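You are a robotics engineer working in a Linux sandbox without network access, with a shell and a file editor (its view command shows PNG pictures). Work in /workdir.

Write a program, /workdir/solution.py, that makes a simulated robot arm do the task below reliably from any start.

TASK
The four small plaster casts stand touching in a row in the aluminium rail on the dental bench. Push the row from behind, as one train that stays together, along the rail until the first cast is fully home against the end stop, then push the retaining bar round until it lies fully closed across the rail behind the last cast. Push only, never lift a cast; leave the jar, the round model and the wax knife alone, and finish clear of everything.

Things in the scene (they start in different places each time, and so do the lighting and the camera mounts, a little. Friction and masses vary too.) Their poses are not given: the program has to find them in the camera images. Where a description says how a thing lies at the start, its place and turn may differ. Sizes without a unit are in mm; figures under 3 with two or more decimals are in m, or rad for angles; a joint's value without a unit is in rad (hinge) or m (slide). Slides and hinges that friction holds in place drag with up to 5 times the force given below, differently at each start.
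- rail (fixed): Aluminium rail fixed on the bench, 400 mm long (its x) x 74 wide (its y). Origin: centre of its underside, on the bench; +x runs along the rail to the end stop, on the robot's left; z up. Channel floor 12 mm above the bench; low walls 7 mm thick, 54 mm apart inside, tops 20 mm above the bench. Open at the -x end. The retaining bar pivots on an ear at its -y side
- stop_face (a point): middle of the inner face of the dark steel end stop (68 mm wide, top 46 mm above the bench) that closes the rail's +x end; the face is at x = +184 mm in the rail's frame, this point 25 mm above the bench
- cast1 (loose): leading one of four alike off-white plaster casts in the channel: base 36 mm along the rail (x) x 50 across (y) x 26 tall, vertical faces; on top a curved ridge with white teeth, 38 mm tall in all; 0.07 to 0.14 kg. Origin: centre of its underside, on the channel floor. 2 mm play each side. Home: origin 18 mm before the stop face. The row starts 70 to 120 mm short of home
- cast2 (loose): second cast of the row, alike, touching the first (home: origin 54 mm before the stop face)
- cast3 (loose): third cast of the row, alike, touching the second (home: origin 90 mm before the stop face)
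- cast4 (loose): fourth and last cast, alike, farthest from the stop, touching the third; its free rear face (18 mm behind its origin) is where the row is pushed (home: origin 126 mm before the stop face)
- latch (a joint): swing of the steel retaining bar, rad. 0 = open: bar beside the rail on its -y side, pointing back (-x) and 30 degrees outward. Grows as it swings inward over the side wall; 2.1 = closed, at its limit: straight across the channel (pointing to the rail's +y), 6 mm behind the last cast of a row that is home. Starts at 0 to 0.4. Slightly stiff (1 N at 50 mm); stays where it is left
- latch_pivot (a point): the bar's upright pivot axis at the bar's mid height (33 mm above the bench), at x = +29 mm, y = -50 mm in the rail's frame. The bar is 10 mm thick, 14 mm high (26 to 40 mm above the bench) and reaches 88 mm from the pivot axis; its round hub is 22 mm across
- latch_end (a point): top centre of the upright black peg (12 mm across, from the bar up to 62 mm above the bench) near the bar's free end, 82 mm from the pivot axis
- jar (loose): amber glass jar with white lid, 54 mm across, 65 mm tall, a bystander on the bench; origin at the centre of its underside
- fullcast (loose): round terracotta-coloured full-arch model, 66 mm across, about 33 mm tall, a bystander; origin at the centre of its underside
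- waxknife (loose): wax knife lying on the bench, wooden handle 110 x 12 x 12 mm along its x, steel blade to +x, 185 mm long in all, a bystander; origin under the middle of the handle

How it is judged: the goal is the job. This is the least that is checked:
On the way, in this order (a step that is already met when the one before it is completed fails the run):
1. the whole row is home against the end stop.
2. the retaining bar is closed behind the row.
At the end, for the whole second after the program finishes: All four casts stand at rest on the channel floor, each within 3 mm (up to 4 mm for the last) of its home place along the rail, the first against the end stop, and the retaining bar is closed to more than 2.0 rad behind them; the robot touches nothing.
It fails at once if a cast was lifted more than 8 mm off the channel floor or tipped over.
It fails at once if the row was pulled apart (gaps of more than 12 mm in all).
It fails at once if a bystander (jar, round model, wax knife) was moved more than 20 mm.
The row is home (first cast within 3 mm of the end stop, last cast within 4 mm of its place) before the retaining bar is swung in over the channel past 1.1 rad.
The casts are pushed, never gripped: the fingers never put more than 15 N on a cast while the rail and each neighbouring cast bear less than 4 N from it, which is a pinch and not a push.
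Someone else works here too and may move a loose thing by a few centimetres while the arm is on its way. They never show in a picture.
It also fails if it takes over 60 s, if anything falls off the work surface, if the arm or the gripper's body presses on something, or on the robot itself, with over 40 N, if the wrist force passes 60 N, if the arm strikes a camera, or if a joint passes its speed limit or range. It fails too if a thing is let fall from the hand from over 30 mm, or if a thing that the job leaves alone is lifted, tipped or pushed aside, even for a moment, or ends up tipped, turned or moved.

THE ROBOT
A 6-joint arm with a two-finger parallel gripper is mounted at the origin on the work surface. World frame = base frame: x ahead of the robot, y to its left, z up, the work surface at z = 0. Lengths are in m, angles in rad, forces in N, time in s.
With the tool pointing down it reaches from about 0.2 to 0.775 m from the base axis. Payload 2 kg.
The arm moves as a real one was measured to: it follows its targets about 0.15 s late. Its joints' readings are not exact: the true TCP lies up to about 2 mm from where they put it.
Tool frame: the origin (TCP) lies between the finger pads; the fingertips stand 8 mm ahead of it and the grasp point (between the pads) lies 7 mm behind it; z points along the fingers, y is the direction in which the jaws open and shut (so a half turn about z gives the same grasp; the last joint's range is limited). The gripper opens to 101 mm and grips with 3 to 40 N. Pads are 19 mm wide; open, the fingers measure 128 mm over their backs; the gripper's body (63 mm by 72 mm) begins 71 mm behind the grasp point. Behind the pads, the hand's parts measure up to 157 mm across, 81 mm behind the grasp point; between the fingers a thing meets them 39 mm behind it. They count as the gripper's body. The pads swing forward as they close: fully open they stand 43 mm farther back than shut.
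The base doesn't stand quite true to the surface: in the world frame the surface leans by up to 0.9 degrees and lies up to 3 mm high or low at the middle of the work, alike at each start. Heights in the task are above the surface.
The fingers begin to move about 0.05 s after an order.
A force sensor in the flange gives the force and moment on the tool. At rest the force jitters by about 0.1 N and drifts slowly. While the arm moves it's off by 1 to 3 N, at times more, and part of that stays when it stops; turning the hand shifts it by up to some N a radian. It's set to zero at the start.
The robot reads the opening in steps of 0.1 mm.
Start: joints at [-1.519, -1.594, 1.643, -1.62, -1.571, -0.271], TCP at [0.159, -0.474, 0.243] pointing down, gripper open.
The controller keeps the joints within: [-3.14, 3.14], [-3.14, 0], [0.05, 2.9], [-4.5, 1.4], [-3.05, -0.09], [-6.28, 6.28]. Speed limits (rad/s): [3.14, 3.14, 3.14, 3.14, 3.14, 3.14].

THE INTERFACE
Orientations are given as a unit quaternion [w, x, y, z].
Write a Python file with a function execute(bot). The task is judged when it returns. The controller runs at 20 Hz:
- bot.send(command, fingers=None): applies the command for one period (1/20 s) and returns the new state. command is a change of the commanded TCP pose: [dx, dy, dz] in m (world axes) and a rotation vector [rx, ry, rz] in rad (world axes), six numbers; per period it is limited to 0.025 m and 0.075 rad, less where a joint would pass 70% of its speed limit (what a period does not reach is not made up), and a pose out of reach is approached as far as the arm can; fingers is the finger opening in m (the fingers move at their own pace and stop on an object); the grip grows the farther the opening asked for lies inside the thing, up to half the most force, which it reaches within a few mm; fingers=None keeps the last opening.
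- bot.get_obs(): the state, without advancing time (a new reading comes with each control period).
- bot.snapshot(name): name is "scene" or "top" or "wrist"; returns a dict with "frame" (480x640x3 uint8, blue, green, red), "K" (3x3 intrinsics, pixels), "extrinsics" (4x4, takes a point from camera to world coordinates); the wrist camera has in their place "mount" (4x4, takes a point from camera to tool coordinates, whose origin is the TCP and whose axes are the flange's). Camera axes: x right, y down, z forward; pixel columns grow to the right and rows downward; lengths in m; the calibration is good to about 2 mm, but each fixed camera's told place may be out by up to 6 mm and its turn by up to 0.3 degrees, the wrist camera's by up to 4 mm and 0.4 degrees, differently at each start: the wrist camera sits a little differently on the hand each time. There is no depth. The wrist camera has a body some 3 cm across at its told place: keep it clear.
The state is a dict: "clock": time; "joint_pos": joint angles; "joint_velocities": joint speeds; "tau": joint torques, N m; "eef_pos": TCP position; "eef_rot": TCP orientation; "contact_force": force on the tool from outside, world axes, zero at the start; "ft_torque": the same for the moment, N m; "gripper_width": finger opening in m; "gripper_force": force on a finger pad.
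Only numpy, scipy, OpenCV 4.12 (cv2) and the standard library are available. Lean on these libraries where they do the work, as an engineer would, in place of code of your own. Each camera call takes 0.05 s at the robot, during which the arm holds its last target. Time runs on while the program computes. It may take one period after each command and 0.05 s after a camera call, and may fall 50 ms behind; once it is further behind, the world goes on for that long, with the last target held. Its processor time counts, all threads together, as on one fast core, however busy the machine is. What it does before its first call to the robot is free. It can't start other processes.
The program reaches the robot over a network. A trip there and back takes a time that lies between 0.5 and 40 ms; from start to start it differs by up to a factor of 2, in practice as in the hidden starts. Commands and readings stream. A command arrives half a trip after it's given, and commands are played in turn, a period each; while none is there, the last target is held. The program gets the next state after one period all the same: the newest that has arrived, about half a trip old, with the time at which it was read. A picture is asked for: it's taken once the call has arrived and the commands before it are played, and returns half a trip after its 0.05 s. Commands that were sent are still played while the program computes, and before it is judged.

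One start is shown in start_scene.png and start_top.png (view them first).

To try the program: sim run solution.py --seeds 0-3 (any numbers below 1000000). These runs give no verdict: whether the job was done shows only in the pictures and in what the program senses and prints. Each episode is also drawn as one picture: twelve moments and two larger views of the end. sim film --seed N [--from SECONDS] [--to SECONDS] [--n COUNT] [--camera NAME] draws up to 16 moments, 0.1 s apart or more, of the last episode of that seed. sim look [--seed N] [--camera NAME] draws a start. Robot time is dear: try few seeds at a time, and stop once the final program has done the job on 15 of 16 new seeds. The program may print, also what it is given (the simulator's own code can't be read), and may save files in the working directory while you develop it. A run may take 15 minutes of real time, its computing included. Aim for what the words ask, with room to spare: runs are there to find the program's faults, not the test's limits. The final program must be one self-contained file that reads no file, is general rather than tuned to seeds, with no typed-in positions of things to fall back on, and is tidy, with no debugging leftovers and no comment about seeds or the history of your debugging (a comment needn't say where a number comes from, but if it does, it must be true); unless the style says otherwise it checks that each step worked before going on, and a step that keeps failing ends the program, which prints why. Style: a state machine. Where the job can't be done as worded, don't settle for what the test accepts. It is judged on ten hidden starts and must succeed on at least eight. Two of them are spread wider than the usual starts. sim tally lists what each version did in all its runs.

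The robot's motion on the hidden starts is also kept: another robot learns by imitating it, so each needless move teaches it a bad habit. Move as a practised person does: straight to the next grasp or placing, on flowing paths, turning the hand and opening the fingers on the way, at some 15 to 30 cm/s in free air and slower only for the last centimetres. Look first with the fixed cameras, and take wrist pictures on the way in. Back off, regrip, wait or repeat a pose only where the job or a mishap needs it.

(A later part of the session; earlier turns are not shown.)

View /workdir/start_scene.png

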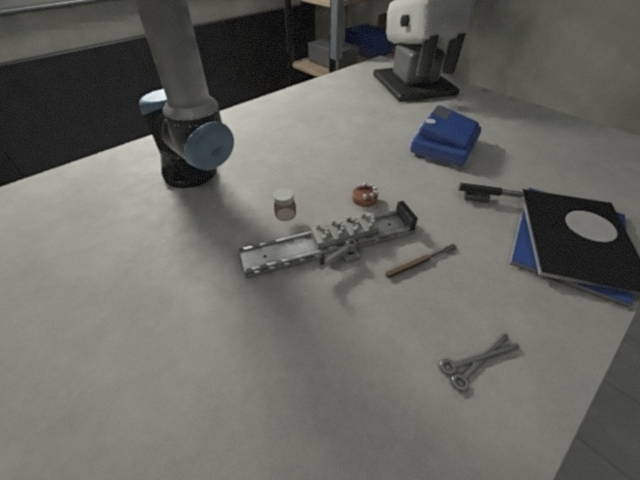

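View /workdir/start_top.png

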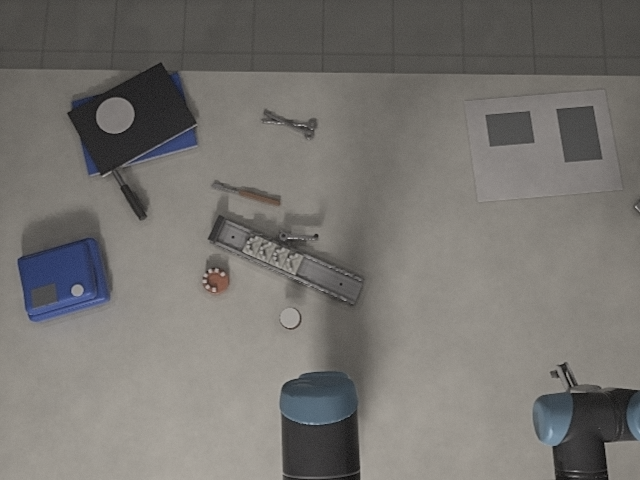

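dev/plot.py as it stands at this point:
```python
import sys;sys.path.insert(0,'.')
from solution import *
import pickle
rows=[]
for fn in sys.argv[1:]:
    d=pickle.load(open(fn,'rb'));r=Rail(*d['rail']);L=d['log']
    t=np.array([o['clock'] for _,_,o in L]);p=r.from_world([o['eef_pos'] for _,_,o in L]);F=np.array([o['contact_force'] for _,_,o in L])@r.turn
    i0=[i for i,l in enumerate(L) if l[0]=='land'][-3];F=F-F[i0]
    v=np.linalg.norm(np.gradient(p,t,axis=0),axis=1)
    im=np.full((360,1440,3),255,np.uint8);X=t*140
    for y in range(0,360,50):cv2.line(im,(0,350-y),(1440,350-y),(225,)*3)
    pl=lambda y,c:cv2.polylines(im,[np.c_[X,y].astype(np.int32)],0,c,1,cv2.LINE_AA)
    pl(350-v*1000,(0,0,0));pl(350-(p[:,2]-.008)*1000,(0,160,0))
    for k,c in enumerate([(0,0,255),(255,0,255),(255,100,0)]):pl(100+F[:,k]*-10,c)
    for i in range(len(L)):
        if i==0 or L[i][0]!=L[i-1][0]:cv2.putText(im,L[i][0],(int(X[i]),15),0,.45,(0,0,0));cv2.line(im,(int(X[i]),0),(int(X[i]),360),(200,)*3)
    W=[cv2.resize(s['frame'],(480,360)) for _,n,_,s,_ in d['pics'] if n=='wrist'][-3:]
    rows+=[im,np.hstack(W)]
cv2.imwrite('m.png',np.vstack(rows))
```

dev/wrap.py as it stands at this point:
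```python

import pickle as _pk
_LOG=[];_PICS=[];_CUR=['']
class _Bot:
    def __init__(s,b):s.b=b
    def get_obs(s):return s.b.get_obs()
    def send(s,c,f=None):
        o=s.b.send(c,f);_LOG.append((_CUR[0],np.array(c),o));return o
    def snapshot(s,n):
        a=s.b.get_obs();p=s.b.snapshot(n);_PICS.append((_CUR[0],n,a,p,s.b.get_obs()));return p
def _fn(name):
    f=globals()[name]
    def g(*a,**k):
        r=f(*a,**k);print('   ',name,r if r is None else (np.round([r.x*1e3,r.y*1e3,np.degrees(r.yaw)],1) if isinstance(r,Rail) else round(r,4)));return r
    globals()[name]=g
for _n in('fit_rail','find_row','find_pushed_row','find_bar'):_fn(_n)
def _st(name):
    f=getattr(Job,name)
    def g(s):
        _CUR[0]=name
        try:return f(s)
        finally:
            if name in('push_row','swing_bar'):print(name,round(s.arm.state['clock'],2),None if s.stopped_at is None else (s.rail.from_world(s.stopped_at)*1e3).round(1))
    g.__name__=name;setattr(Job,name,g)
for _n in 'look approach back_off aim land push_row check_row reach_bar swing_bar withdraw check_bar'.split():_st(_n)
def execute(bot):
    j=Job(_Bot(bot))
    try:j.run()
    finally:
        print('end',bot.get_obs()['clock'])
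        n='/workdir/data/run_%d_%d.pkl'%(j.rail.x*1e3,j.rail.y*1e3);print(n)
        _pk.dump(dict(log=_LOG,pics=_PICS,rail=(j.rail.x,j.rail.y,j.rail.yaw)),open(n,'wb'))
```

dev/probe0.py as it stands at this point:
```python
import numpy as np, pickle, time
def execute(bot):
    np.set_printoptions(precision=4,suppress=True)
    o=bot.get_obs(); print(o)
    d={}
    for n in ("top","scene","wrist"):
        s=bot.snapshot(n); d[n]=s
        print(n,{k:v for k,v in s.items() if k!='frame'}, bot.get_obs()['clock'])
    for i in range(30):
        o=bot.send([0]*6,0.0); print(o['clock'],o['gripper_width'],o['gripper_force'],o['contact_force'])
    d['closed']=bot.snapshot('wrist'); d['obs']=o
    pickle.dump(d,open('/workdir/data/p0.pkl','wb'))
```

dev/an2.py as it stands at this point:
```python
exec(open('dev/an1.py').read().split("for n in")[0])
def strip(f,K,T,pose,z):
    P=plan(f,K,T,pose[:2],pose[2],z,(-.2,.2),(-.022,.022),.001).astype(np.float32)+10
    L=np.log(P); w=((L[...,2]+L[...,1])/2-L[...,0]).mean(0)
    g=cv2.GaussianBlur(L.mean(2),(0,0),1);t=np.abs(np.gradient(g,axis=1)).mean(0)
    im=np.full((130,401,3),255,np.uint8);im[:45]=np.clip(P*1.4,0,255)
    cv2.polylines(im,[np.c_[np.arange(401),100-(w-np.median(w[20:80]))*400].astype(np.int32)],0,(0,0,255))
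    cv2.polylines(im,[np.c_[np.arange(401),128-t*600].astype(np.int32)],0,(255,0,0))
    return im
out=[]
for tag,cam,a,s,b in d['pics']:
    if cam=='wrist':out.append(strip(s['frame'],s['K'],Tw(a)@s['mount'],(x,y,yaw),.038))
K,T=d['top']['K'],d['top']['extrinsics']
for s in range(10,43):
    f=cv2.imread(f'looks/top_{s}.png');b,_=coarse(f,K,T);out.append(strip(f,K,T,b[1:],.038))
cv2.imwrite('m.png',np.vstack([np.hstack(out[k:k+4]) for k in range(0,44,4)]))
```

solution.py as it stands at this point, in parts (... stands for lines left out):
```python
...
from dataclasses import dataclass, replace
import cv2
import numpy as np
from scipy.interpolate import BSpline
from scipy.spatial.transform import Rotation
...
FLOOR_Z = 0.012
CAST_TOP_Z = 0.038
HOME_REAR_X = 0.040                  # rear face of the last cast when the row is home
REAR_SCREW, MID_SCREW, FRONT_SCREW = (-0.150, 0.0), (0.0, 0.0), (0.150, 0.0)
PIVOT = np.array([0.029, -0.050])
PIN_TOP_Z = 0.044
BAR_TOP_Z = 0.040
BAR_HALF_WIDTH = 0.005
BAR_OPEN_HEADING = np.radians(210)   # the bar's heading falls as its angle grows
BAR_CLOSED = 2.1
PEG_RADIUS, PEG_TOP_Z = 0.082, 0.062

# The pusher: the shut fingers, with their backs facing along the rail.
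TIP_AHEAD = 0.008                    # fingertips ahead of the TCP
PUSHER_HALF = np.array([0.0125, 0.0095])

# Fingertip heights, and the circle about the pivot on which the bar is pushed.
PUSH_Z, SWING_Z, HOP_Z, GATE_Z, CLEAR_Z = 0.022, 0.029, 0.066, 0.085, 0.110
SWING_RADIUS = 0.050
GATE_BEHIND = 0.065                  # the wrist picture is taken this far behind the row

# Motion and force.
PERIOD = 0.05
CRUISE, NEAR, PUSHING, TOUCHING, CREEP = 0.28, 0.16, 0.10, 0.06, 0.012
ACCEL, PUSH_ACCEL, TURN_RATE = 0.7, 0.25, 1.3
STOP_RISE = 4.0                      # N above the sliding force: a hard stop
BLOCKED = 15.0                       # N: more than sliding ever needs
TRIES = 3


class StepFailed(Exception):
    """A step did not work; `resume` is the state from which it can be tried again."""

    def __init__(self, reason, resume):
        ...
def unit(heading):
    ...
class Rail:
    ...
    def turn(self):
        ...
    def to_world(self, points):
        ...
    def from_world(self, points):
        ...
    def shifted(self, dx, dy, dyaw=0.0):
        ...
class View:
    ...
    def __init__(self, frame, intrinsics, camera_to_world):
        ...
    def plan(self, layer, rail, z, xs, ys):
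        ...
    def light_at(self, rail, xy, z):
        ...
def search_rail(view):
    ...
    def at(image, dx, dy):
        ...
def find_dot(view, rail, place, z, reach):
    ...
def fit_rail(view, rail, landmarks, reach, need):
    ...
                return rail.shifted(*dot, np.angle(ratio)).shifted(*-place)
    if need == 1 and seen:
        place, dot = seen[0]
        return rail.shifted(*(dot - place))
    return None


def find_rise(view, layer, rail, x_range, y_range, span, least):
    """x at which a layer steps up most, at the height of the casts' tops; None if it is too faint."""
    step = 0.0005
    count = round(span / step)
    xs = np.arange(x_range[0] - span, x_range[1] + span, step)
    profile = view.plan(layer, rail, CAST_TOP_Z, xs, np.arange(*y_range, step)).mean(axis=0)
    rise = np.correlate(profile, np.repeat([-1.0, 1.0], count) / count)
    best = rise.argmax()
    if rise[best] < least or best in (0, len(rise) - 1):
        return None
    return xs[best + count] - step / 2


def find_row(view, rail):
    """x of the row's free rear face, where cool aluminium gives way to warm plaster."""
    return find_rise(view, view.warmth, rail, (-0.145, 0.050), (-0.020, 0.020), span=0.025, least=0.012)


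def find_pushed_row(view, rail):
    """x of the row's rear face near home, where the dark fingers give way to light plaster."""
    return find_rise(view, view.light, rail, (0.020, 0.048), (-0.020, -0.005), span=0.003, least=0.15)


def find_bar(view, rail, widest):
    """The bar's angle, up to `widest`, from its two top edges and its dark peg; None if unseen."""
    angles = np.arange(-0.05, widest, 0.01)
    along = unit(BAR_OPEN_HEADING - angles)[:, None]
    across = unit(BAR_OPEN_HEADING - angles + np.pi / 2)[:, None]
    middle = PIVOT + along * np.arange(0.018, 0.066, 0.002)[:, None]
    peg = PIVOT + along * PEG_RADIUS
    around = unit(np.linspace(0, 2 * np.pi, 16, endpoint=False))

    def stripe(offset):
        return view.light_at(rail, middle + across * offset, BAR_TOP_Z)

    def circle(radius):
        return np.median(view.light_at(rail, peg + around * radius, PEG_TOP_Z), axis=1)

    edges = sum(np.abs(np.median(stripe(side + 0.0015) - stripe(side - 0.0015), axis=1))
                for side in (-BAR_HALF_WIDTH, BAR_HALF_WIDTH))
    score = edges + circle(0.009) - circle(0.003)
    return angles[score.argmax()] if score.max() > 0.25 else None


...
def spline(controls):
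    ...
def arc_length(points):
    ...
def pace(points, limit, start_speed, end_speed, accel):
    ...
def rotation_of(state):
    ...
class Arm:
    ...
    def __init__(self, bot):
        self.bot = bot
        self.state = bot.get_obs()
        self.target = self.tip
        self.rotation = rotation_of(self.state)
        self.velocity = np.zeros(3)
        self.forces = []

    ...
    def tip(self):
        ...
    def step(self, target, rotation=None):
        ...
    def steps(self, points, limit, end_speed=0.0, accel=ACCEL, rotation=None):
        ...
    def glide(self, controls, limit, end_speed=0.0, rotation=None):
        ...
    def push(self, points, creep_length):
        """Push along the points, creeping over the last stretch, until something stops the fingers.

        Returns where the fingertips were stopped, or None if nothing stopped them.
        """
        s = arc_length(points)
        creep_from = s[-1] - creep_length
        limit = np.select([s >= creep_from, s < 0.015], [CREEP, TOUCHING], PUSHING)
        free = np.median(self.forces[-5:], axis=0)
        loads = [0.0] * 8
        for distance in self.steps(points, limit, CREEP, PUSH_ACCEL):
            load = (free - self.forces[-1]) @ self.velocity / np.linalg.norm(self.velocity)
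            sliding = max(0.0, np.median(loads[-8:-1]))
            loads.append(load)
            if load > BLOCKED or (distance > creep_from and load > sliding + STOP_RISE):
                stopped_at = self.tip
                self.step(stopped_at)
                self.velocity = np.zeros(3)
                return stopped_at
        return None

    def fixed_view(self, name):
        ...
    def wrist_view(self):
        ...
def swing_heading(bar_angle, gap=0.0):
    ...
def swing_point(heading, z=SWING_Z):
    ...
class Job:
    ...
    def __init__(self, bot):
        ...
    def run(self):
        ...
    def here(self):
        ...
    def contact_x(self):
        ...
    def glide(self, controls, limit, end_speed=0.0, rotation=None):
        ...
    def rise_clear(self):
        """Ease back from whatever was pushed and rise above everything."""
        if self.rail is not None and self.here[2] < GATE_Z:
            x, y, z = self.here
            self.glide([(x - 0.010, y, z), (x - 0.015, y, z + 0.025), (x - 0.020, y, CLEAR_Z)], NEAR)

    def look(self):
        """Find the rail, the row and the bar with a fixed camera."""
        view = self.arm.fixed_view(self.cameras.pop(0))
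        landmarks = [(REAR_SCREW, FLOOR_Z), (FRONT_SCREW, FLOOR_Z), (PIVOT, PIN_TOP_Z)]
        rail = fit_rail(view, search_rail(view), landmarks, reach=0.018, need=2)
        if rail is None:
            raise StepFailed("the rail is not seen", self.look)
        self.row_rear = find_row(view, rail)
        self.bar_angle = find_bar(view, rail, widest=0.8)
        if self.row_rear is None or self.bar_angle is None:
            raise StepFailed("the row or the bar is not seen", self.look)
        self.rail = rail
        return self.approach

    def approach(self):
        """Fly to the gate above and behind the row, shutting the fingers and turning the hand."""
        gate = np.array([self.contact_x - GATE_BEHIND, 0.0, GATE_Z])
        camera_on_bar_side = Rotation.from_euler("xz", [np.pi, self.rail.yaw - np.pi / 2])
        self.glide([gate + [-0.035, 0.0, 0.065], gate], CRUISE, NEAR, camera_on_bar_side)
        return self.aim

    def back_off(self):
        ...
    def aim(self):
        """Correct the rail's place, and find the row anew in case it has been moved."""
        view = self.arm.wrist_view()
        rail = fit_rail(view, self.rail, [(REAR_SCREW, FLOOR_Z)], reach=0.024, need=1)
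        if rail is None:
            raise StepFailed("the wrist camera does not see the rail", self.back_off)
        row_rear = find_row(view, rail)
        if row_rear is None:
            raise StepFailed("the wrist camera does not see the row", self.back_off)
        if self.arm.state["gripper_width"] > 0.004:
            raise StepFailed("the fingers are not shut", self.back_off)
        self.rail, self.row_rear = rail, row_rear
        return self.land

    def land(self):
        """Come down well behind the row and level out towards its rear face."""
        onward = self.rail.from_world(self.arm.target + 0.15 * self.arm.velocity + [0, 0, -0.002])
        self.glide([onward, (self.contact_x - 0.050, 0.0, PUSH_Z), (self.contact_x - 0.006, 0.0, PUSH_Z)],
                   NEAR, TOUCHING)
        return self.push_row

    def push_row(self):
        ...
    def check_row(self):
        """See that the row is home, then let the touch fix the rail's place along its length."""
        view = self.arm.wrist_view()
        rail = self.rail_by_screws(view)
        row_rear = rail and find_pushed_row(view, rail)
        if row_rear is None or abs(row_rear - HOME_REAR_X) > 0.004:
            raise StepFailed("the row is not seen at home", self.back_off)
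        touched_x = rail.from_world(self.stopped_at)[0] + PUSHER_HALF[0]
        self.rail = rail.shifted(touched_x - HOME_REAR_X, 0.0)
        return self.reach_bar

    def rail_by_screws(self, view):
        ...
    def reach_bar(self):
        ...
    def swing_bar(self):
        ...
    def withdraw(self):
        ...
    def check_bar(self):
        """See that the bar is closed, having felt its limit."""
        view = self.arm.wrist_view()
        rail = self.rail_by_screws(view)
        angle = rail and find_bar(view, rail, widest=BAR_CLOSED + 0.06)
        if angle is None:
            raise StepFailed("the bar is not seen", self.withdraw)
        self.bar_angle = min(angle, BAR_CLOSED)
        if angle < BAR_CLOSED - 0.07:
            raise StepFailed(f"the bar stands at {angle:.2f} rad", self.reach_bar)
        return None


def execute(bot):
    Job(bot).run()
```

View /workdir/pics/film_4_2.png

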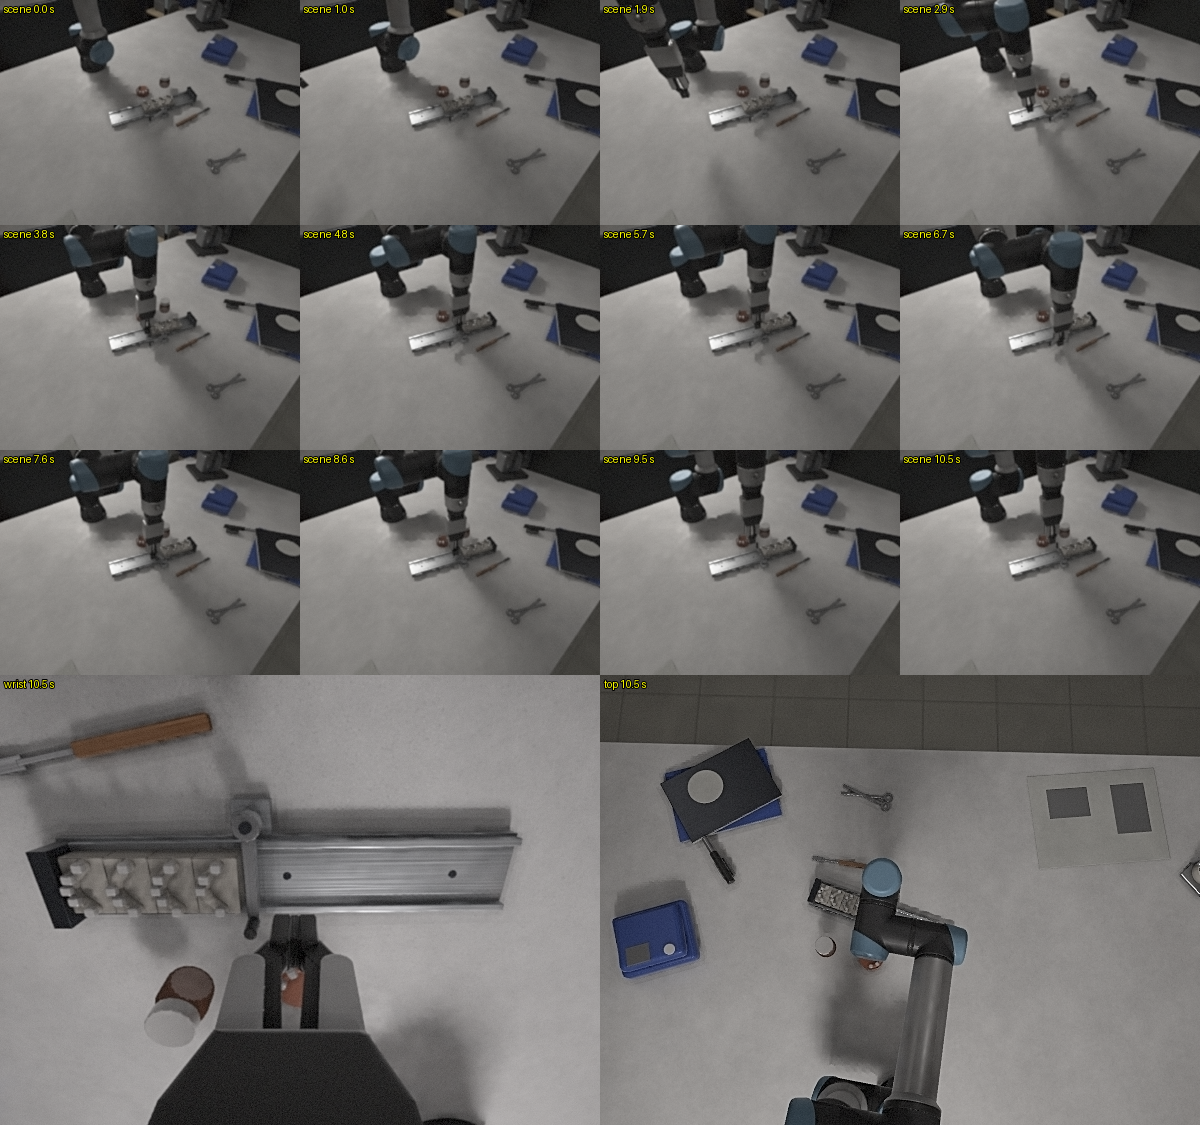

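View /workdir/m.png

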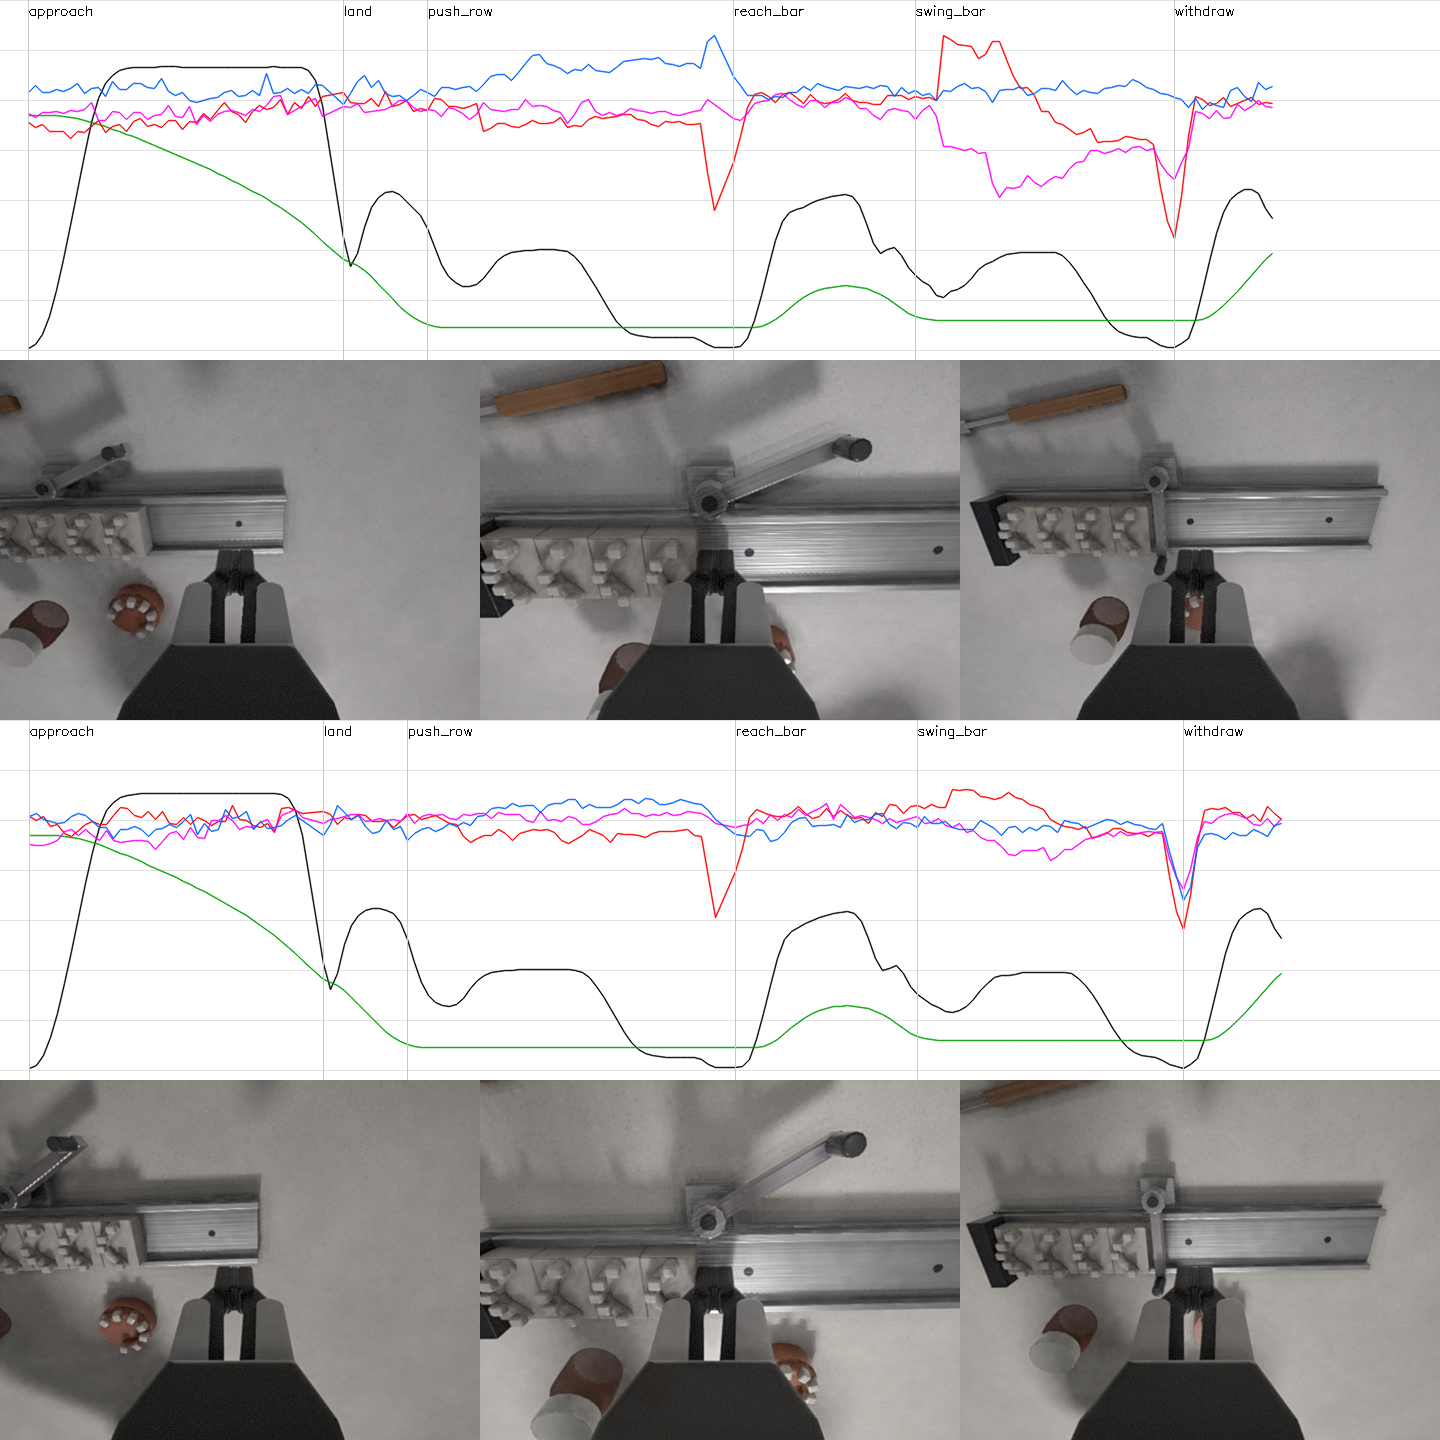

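```bash
cd /workdir; python3 - <<'E'
s=open('solution.py').read()
def rep(a,b):
    global s
    assert s.count(a)==1,a
    s=s.replace(a,b)
rep('''def find_rise(view, layer, rail, x_range, y_range, span, least):
    """x at which a layer steps up most, at the height of the casts' tops; None if it is too faint."""''','''def find_rise(view, layer, rail, z, x_range, y_range, span, least):
    """x at which a layer steps up most along the channel; None if the step is too faint."""''')
rep("view.plan(layer, rail, CAST_TOP_Z, xs","view.plan(layer, rail, z, xs")
rep("view.warmth, rail, (-0.145, 0.050), (-0.020, 0.020), span","view.warmth, rail, FLOOR_Z, (-0.145, 0.050), (-0.020, 0.020),\n                     span")
rep("view.light, rail, (0.020, 0.048), (-0.020, -0.005), span","view.light, rail, CAST_TOP_Z, (0.020, 0.048), (-0.020, -0.005),\n                     span")
rep("CRUISE, NEAR, PUSHING, TOUCHING, CREEP = 0.28, 0.16, 0.10, 0.06, 0.012","CRUISE, NEAR, PUSHING, TOUCHING, CREEP = 0.28, 0.15, 0.10, 0.06, 0.012\nGATE_SPEED = 0.24                    # lets the lagging arm coast on through the camera call")
rep("BLOCKED = 15.0 ","BLOCKED = 18.0 ")
rep("CRUISE, NEAR, camera_on_bar_side","CRUISE, GATE_SPEED, camera_on_bar_side")
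rep("0.15 * self.arm.velocity +","0.1 * self.arm.velocity +")
rep('''        self.forces = []
''','''        self.push_direction = np.zeros(3)
        self.forces = []
''')
rep('''            load = (free - self.forces[-1]) @ self.velocity / np.linalg.norm(self.velocity)
''','''            self.push_direction = self.velocity / np.linalg.norm(self.velocity)
            load = (free - self.forces[-1]) @ self.push_direction
''')
rep('''        if self.rail is not None and self.here[2] < GATE_Z:
            x, y, z = self.here
            self.glide([(x - 0.010, y, z), (x - 0.015, y, z + 0.025), (x - 0.020, y, CLEAR_Z)], NEAR)
''','''        start, back = self.arm.target, -self.arm.push_direction
        if start[2] < HOP_Z:
            self.arm.glide([start + 0.010 * back, start + 0.015 * back + [0, 0, 0.025],
                            start + 0.020 * back + [0, 0, CLEAR_Z - start[2]]], NEAR)
''')
rep('''        """See that the bar is closed, having felt its limit."""''','''        """The bar must be seen closed, and its limit must have been felt where it belongs."""''')
rep('''        if angle < BAR_CLOSED - 0.07:
            raise StepFailed(f"the bar stands at {angle:.2f} rad", self.reach_bar)
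''','''        if angle < BAR_CLOSED - 0.1:
            raise StepFailed(f"the bar stands at {angle:.2f} rad", self.reach_bar)
        limit_x = PIVOT[0] - BAR_HALF_WIDTH - PUSHER_HALF[0]
        if self.stopped_at is None or self.rail.from_world(self.stopped_at)[0] < limit_x - 0.003:
            raise StepFailed("the bar's limit was not felt", self.reach_bar)
''')
open('solution.py','w').write(s)
w=open('dev/wrap.py').read()
w=w.replace("    j=Job(_Bot(bot))\n","    B=_Bot(bot);print('scene cam',B.snapshot('scene')['extrinsics'][:3,3].round(3));j=Job(B)\n")
open('dev/wrap.py','w').write(w)
E
cat solution.py dev/wrap.py > dev/rec.py; sim run dev/rec.py --seeds 4-7;  sim run dev/rec.py --seeds 14; sim run dev/rec.py --seeds 27
```

```text
seed 4: ran (16.68 s, 0.07 s of it while the program computed)
  peaks (forces smoothed over 0.04 s; joint_speed as a share of its limit): {'wrist_N': 14.59, 'joint_speed': 0.21}
  printed:
    scene cam [ 0.824 -0.212  0.533]
        fit_rail [493.5  47.3  70.4]
        find_row -0.0537
        find_bar 0.3
        fit_rail [498.1  46.   70.4]
        find_row -0.0517
    push_row 5.13 [26.9 -0.2 22.1]
        fit_rail [498.9  47.1  71.9]
        find_pushed_row 0.0383
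    swing_bar 8.28 [11.8 -3.5 29.3]
        fit_rail [497.8  46.6  71.8]
        find_bar 1.2
    Trying again after check_bar: the bar stands at 1.20 rad
    swing_bar 11.37 [11.7 -3.2 29. ]
        fit_rail [497.7  46.7  71.8]
        find_bar 1.2
    Trying again after check_bar: the bar stands at 1.20 rad
    swing_bar 14.47 [11.7 -3.2 29. ]
        fit_rail [497.6  46.6  71.8]
        find_bar 2.06
    Done: the row is home and the bar is closed behind it.
    end 15.3667
    /workdir/data/run_498_45.pkl
seed 5: ran (11.07 s, 0.09 s of it while the program computed)
  peaks (forces smoothed over 0.04 s; joint_speed as a share of its limit): {'wrist_N': 12.75, 'joint_speed': 0.19}
  printed:
    scene cam [ 0.814 -0.24   0.532]
        fit_rail [602.2  36.3  79.8]
        find_row -0.0822
        find_bar 0.23
        fit_rail [604.1  33.5  79.8]
        find_row -0.0782
    push_row 5.68 [28.2 -0.1 22.1]
        fit_rail [604.2  34.4  80.7]
        find_pushed_row 0.0398
    swing_bar 8.88 [11.9 -3.3 29.2]
        fit_rail [604.2  33.9  80.6]
        find_bar 2.09
    Done: the row is home and the bar is closed behind it.
    end 9.7583
    /workdir/data/run_604_34.pkl
seed 6: ran (10.29 s, 0.08 s of it while the program computed)
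  peaks (forces smoothed over 0.04 s; joint_speed as a share of its limit): {'wrist_N': 14.22, 'joint_speed': 0.18}
  printed:
    scene cam [ 0.81  -0.233  0.539]
        fit_rail [499.4 -73.7  84.4]
        find_row -0.0347
        find_bar 0.26
        fit_rail [496.8 -72.2  84.4]
        find_row -0.0307
    push_row 4.94 [27.8 -0.2 22.3]
        fit_rail [497.9 -71.9  85.2]
        find_pushed_row 0.0398
    swing_bar 8.08 [11.6 -3.3 29.2]
        fit_rail [497.6 -71.7  85.2]
        find_bar 2.08
    Done: the row is home and the bar is closed behind it.
    end 8.975
    /workdir/data/run_497_-71.pkl
seed 7: ran (10.54 s, 0.08 s of it while the program computed)
  peaks (forces smoothed over 0.04 s; joint_speed as a share of its limit): {'wrist_N': 12.46, 'joint_speed': 0.2}
  printed:
    scene cam [ 0.802 -0.244  0.507]
        fit_rail [457.9   5.9  77.5]
        find_row -0.0687
        find_bar 0.1
        fit_rail [454.4   7.9  77.5]
        find_row -0.0652
    push_row 5.04 [25.8 -0.2 22.2]
        fit_rail [456.3   8.3  78.5]
        find_pushed_row 0.0388
    swing_bar 8.33 [11.7 -3.3 29.2]
        fit_rail [455.6   7.9  78.4]
        find_bar 2.08
    Done: the row is home and the bar is closed behind it.
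    end 9.225
    /workdir/data/run_455_5.pkl
seed 4 drawn, picture: /workdir/pics/film_8_4.png
seed 5 drawn, picture: /workdir/pics/film_8_5.png
seed 6 drawn, picture: /workdir/pics/film_8_6.png
seed 7 drawn, picture: /workdir/pics/film_8_7.png
4 run
seed 14: ran (10.87 s, 0.07 s of it while the program computed)
  peaks (forces smoothed over 0.04 s; joint_speed as a share of its limit): {'wrist_N': 15.65, 'joint_speed': 0.19}
  printed:
    scene cam [ 0.827 -0.238  0.526]
        fit_rail [611.6 -91.9 106.6]
        find_row -0.0562
        find_bar 0.19
        fit_rail [608.7 -98.7 106.6]
        find_row -0.0477
    push_row 5.49 [27.2 -0.1 22.4]
        fit_rail [609.8 -98.  107.2]
        find_pushed_row 0.0398
    swing_bar 8.68 [11.6 -3.3 29.3]
        fit_rail [609.3 -98.6 107.3]
        find_bar 2.09
    Done: the row is home and the bar is closed behind it.
    end 9.5583
    /workdir/data/run_609_-98.pkl
seed 14 drawn, picture: /workdir/pics/film_9_14.png
1 run
seed 27: ran (10.37 s, 0.07 s of it while the program computed)
  peaks (forces smoothed over 0.04 s; joint_speed as a share of its limit): {'wrist_N': 12.41, 'joint_speed': 0.18}
  printed:
    scene cam [ 0.827 -0.214  0.533]
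        fit_rail [ 566.2 -153.9   81.9]
        find_row -0.0387
        find_bar 0.27
        fit_rail [ 559.  -152.4   81.9]
        find_row -0.0352
    push_row 5.05 [29.4 -0.1 22.2]
        fit_rail [ 560.3 -151.6   82.6]
        find_pushed_row 0.0383
    swing_bar 8.18 [11.7 -3.2 29.2]
        fit_rail [ 559.7 -152.6   82.7]
        find_bar 2.07
    Done: the row is home and the bar is closed behind it.
    end 9.0583
    /workdir/data/run_560_-150.pkl
seed 27 drawn, picture: /workdir/pics/film_10_27.png
1 run
```

```bash
cd /workdir; cat > dev/off3.py <<'E'
import sys,glob;sys.path.insert(0,'.')
from solution import *
import pickle
def wview(a,s,b):
    sh=1-PERIOD/max(b['clock']-a['clock'],PERIOD);M=np.eye(4);M[:3,:3]=rotation_of(b).as_matrix();M[:3,3]=a['eef_pos']+sh*(b['eef_pos']-a['eef_pos'])
    return View(s['frame'],s['K'],M@s['mount'])
def finals():
  for fn in sorted(glob.glob('data/run_*.pkl')):
    d=pickle.load(open(fn,'rb'));r=Rail(*d['rail'])
    for tag,n,a,s,b in d['pics']:
        if tag=='check_bar':
            v=wview(a,s,b);yield fn,s['frame'],v,fit_rail(v,r,[(MID_SCREW,FLOOR_Z),(REAR_SCREW,FLOOR_Z)],.012,1)
if __name__=='__main__':
  out=[]
  for fn,f,v,r in finals():
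    xs=np.arange(-.07,.08,.0004);ys=np.arange(-.08,.07,.0004)
    P=cv2.convertScaleAbs(v.plan(f,r,.04,xs,ys),alpha=1.5);cv2.putText(P,fn[9:-4]+' %.2f'%(find_bar(v,r,2.16) or -1),(5,15),0,.5,(0,0,255));out.append(P)
  out+=[out[0]*0]*(-len(out)%5)
  cv2.imwrite('m.png',np.vstack([np.hstack(out[k:k+5]) for k in range(0,len(out),5)]))
E
python3 dev/off3.py
```

View /workdir/m.png

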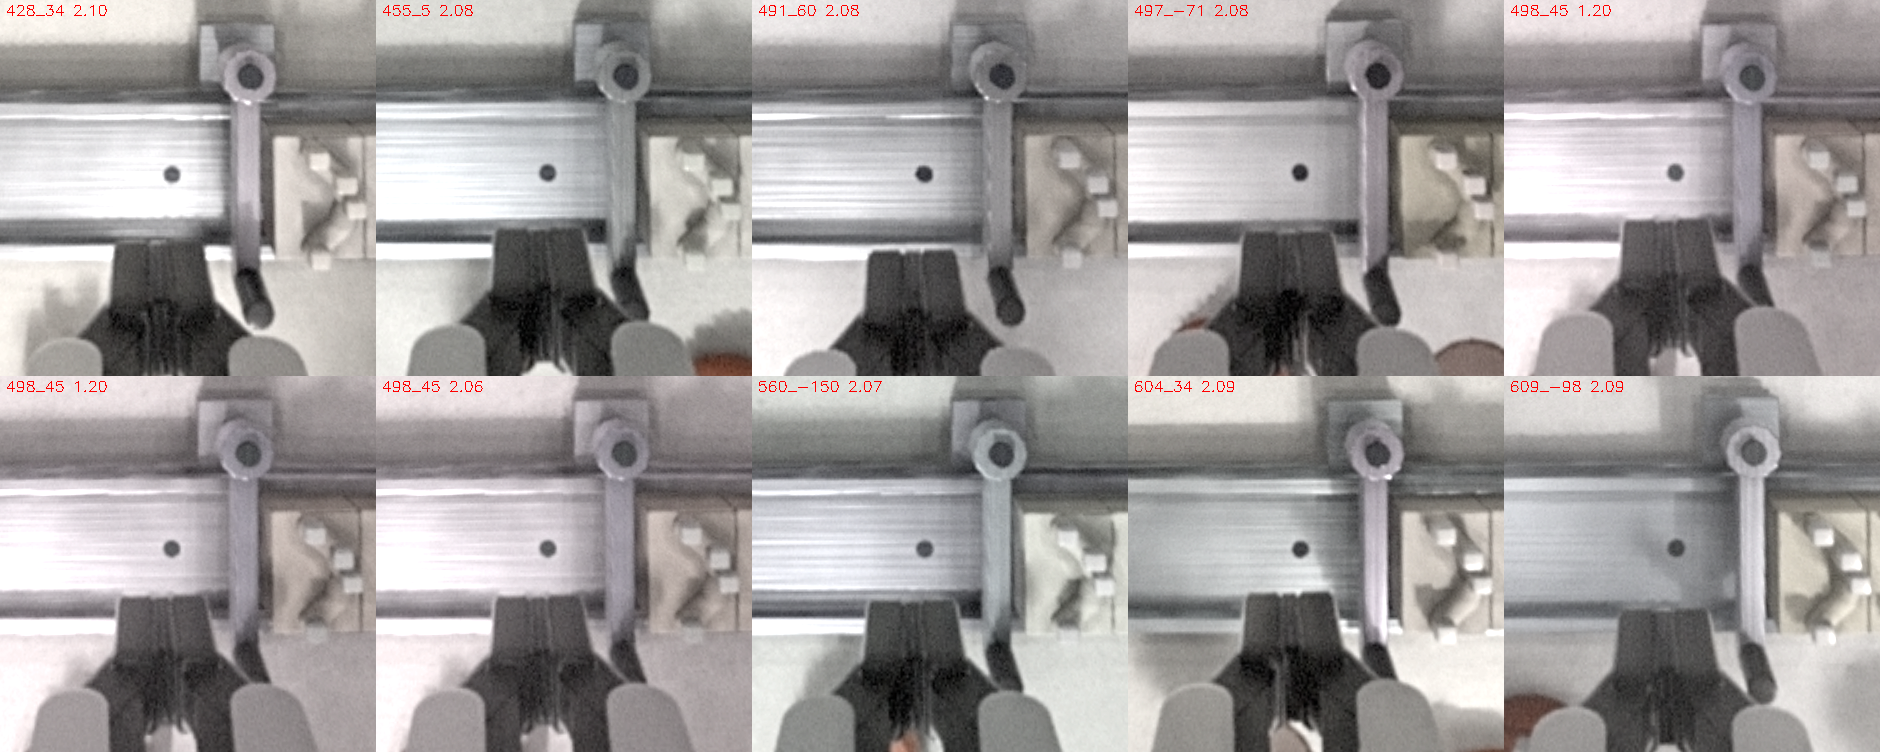

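```bash
cd /workdir; python3 - <<'E'
s=open('solution.py').read()
def rep(a,b):
    global s
    assert s.count(a)==1,a
    s=s.replace(a,b)
rep('''def find_bar(view, rail, widest):
    """The bar's angle, up to `widest`, from its two top edges and its dark peg; None if unseen."""
    angles = np.arange(-0.05, widest, 0.01)''','''def find_bar(view, rail, least, most):
    """The bar's angle, from its two top edges and its dark peg; None if it is not seen in the range."""
    angles = np.arange(least - 0.05, most + 0.06, 0.01)''')
rep('''        return np.median(view.light_at(rail, peg + around * radius, PEG_TOP_Z), axis=1)
''','''        return view.light_at(rail, peg + around * radius, PEG_TOP_Z)
''')
rep('''    score = edges + circle(0.009) - circle(0.003)
''','''    dark_dot = np.percentile(circle(0.010), 25, axis=1) - np.percentile(circle(0.003), 75, axis=1)
    score = edges + dark_dot.clip(0)
''')
rep("find_bar(view, rail, widest=0.8)","find_bar(view, rail, 0.0, 0.8)")
rep("start + 0.020 * back + [0, 0, CLEAR_Z","start + 0.035 * back + [0, 0, CLEAR_Z")
rep("0.085, 0.110","0.085, 0.120")
a=s.index('        view = self.arm.wrist_view()\n        rail = self.rail_by_screws(view)\n        angle');b=s.index('def execute')
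s=s[:a]+'''        limit_x = PIVOT[0] - BAR_HALF_WIDTH - PUSHER_HALF[0]
        felt = self.stopped_at is not None and self.rail.from_world(self.stopped_at)[0] > limit_x - 0.003
        view = self.arm.wrist_view()
        rail = self.rail_by_screws(view)
        angle = rail and find_bar(view, rail, 1.6 if felt else 0.0, BAR_CLOSED)
        if angle is None:
            raise StepFailed("the bar is not seen", self.withdraw)
        self.bar_angle = min(angle, BAR_CLOSED)
        if angle < BAR_CLOSED - 0.1:
            raise StepFailed(f"the bar stands at {angle:.2f} rad", self.reach_bar)
        if not felt:
            raise StepFailed("the bar's limit was not felt", self.reach_bar)
        return None


'''+s[b:]
open('solution.py','w').write(s)
E
cat > dev/off4.py <<'E'
import sys;sys.path.insert(0,'.');sys.path.insert(0,'dev')
import re
src=open('solution.py').read().replace("return angles[score.argmax()] if score.max() > 0.25 else None","a=angles[score.argmax()];return round(a,2),round(float(score.max()),2),round(float(score[abs(angles-a)>.2].max()),2)").replace("    if rise[best] < least or","    print('    rise',round(rise[best],3),end='')\n    if rise[best] < least or")
from off3 import *
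exec(src)
for fn,f,v,r in finals():print(fn,find_bar(v,r,0,2.1))
L=[(REAR_SCREW, FLOOR_Z), (FRONT_SCREW, FLOOR_Z), (PIVOT, PIN_TOP_Z)]
for fn in sorted(glob.glob('data/run_*.pkl')):
    d=pickle.load(open(fn,'rb'));R=Rail(*d['rail'])
    for tag,n,a,s,b in d['pics']:
        if n!='wrist':
            v=View(s['frame'],s['K'],s['extrinsics']);r0=search_rail(v);r=fit_rail(v,r0,L,.018,2)
            print(fn,n,(R.from_world([r0.x,r0.y,0])*1e3).round(),r and ((R.from_world([r.x,r.y,0])*1e3).round(),find_row(v,r),find_bar(v,r,0,.8)))
        elif tag in('aim','check_row'):
            v=wview(a,s,b);r=fit_rail(v,R,[(REAR_SCREW,FLOOR_Z)] if tag=='aim' else [(MID_SCREW,FLOOR_Z),(REAR_SCREW,FLOOR_Z)],.012,1)
            print(tag,(find_row if tag=='aim' else find_pushed_row)(v,r))
d=pickle.load(open('data/p0.pkl','rb'))['top']
o=[]
for s in range(10,58):
    v=View(cv2.imread(f'looks/top_{s}.png'),d['K'],d['extrinsics']);r=fit_rail(v,search_rail(v),L,.018,2);o.append(tuple(map(float,find_bar(v,r,0,.8))))
print(o)
E
python3 dev/off4.py | sed 's/np.float64//g'; python3 dev/plot.py data/run_609_-98.pkl data/run_560_-150.pkl
```

View /workdir/m.png

```text
data/run_428_34.pkl ((2.09), 1.07, 0.44)
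data/run_455_5.pkl ((2.08), 0.79, 0.58)
data/run_491_60.pkl ((2.09), 1.18, 0.51)
data/run_497_-71.pkl ((2.09), 1.24, 0.54)
data/run_498_45.pkl ((2.05), 0.64, 0.44)
data/run_498_45.pkl ((2.06), 0.66, 0.45)
data/run_498_45.pkl ((2.06), 0.66, 0.45)
data/run_560_-150.pkl ((2.07), 0.88, 0.55)
data/run_604_34.pkl ((2.09), 1.46, 0.43)
data/run_609_-98.pkl ((2.09), 1.7, 0.43)
    rise 0.044data/run_428_34.pkl top [-0. -3.  0.] (array([-3., -2.,  0.]), (-0.0782499999999999), ((-0.01), 1.29, 0.34))
    rise 0.051aim -0.0757499999999999
    rise 0.697check_row 0.03975000000000002
    rise 0.044data/run_455_5.pkl scene [ 5. -1.  0.] (array([4., 4., 0.]), (-0.06474999999999989), ((0.06), 0.5, 0.23))
    rise 0.048data/run_455_5.pkl top [ 2. -7.  0.] (array([ 0., -2.,  0.]), (-0.0687499999999999), ((0.09), 1.42, 0.16))
    rise 0.055aim -0.06524999999999989
    rise 0.631check_row 0.03875000000000002
    rise 0.055data/run_491_60.pkl top [10. -7.  0.] (array([  6., -12.,   0.]), (-0.05424999999999988), ((0.13), 1.34, 0.24))
    rise 0.058aim -0.05174999999999988
    rise 0.596check_row 0.03925000000000002
data/run_497_-71.pkl scene [23.  8.  0.] None
    rise 0.061data/run_497_-71.pkl top [ 3. -0.  0.] (array([-2., -2.,  0.]), (-0.034749999999999864), ((0.28), 0.84, 0.22))
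    rise 0.075aim -0.03074999999999986
    rise 0.561check_row 0.03975000000000002
    rise 0.041data/run_498_45.pkl scene [5. 1. 0.] (array([ 2., 10.,  0.]), (-0.05024999999999988), ((0.25), 0.45, 0.26))
    rise 0.054data/run_498_45.pkl top [5. 1. 0.] (array([0., 5., 0.]), (-0.05374999999999988), ((0.3), 1.2, 0.24))
    rise 0.058aim -0.05174999999999988
    rise 0.446check_row 0.03825000000000002
    rise 0.049data/run_560_-150.pkl scene [17.  4.  0.] (array([ 5., -2.,  0.]), (-0.035749999999999865), ((0.29), 0.91, 0.27))
    rise 0.051data/run_560_-150.pkl top [  1. -12.   0.] (array([-3., -6.,  0.]), (-0.03874999999999987), ((0.25), 1.27, 0.18))
    rise 0.056aim -0.035249999999999865
    rise 0.652check_row 0.03825000000000002
    rise 0.048data/run_604_34.pkl scene [11.  2.  0.] (array([2., 4., 0.]), (-0.0772499999999999), ((0.23), 0.86, 0.24))
    rise 0.05data/run_604_34.pkl top [ 2. -1.  0.] (array([2., 2., 0.]), (-0.0822499999999999), ((0.22), 1.08, 0.15))
    rise 0.058aim -0.0782499999999999
    rise 0.883check_row 0.03975000000000002
    rise 0.062data/run_609_-98.pkl scene [15. -7.  0.] (array([ 5., -1.,  0.]), (-0.048249999999999876), ((0.17), 1.18, 0.19))
    rise 0.079data/run_609_-98.pkl top [ 7. -5.  0.] (array([ 6., -4.,  0.]), (-0.05624999999999988), ((0.18), 1.23, 0.23))
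    rise 0.086aim -0.047749999999999876
    rise 0.823check_row 0.03975000000000002
[(0.11, 1.34, 0.14), (0.41, 1.35, 0.36), (0.27, 1.06, 0.13), (0.1, 0.96, 0.09), (0.19, 1.32, 0.22), (0.14, 0.72, 0.22), (0.39, 1.06, 0.13), (0.06, 0.94, 0.1), (0.05, 1.12, 0.18), (0.02, 1.18, 0.12), (0.21, 1.34, 0.25), (0.16, 1.29, 0.13), (0.13, 1.07, 0.16), (0.02, 0.96, 0.17), (0.27, 1.13, 0.1), (0.17, 0.74, 0.1), (0.12, 0.84, 0.07), (0.27, 1.23, 0.14), (0.07, 1.35, 0.18), (0.38, 1.29, 0.17), (0.06, 0.74, 0.23), (0.37, 1.5, 0.35), (0.23, 1.26, 0.13), (0.13, 0.57, 0.18), (0.06, 0.96, 0.08), (0.25, 0.51, 0.15), (0.38, 0.91, 0.15), (0.2, 1.49, 0.24), (0.21, 0.7, 0.08), (0.37, 1.5, 0.17), (0.05, 0.88, 0.28), (0.09, 0.71, 0.14), (0.31, 0.63, 0.1), (0.19, 1.03, 0.21), (0.07, 1.17, 0.31), (-0.01, 1.16, 0.27), (0.11, 1.4, 0.08), (0.25, 0.8, 0.4), (-0.01, 1.24, 0.15), (0.35, 0.87, 0.15), (0.14, 0.85, 0.27), (0.33, 1.13, 0.32), (0.21, 1.54, 0.21), (0.15, 1.04, 0.16), (0.29, 0.8, 0.17), (0.19, 1.1, 0.09), (0.14, 1.3, 0.19), (0.12, 1.19, 0.12)]
```

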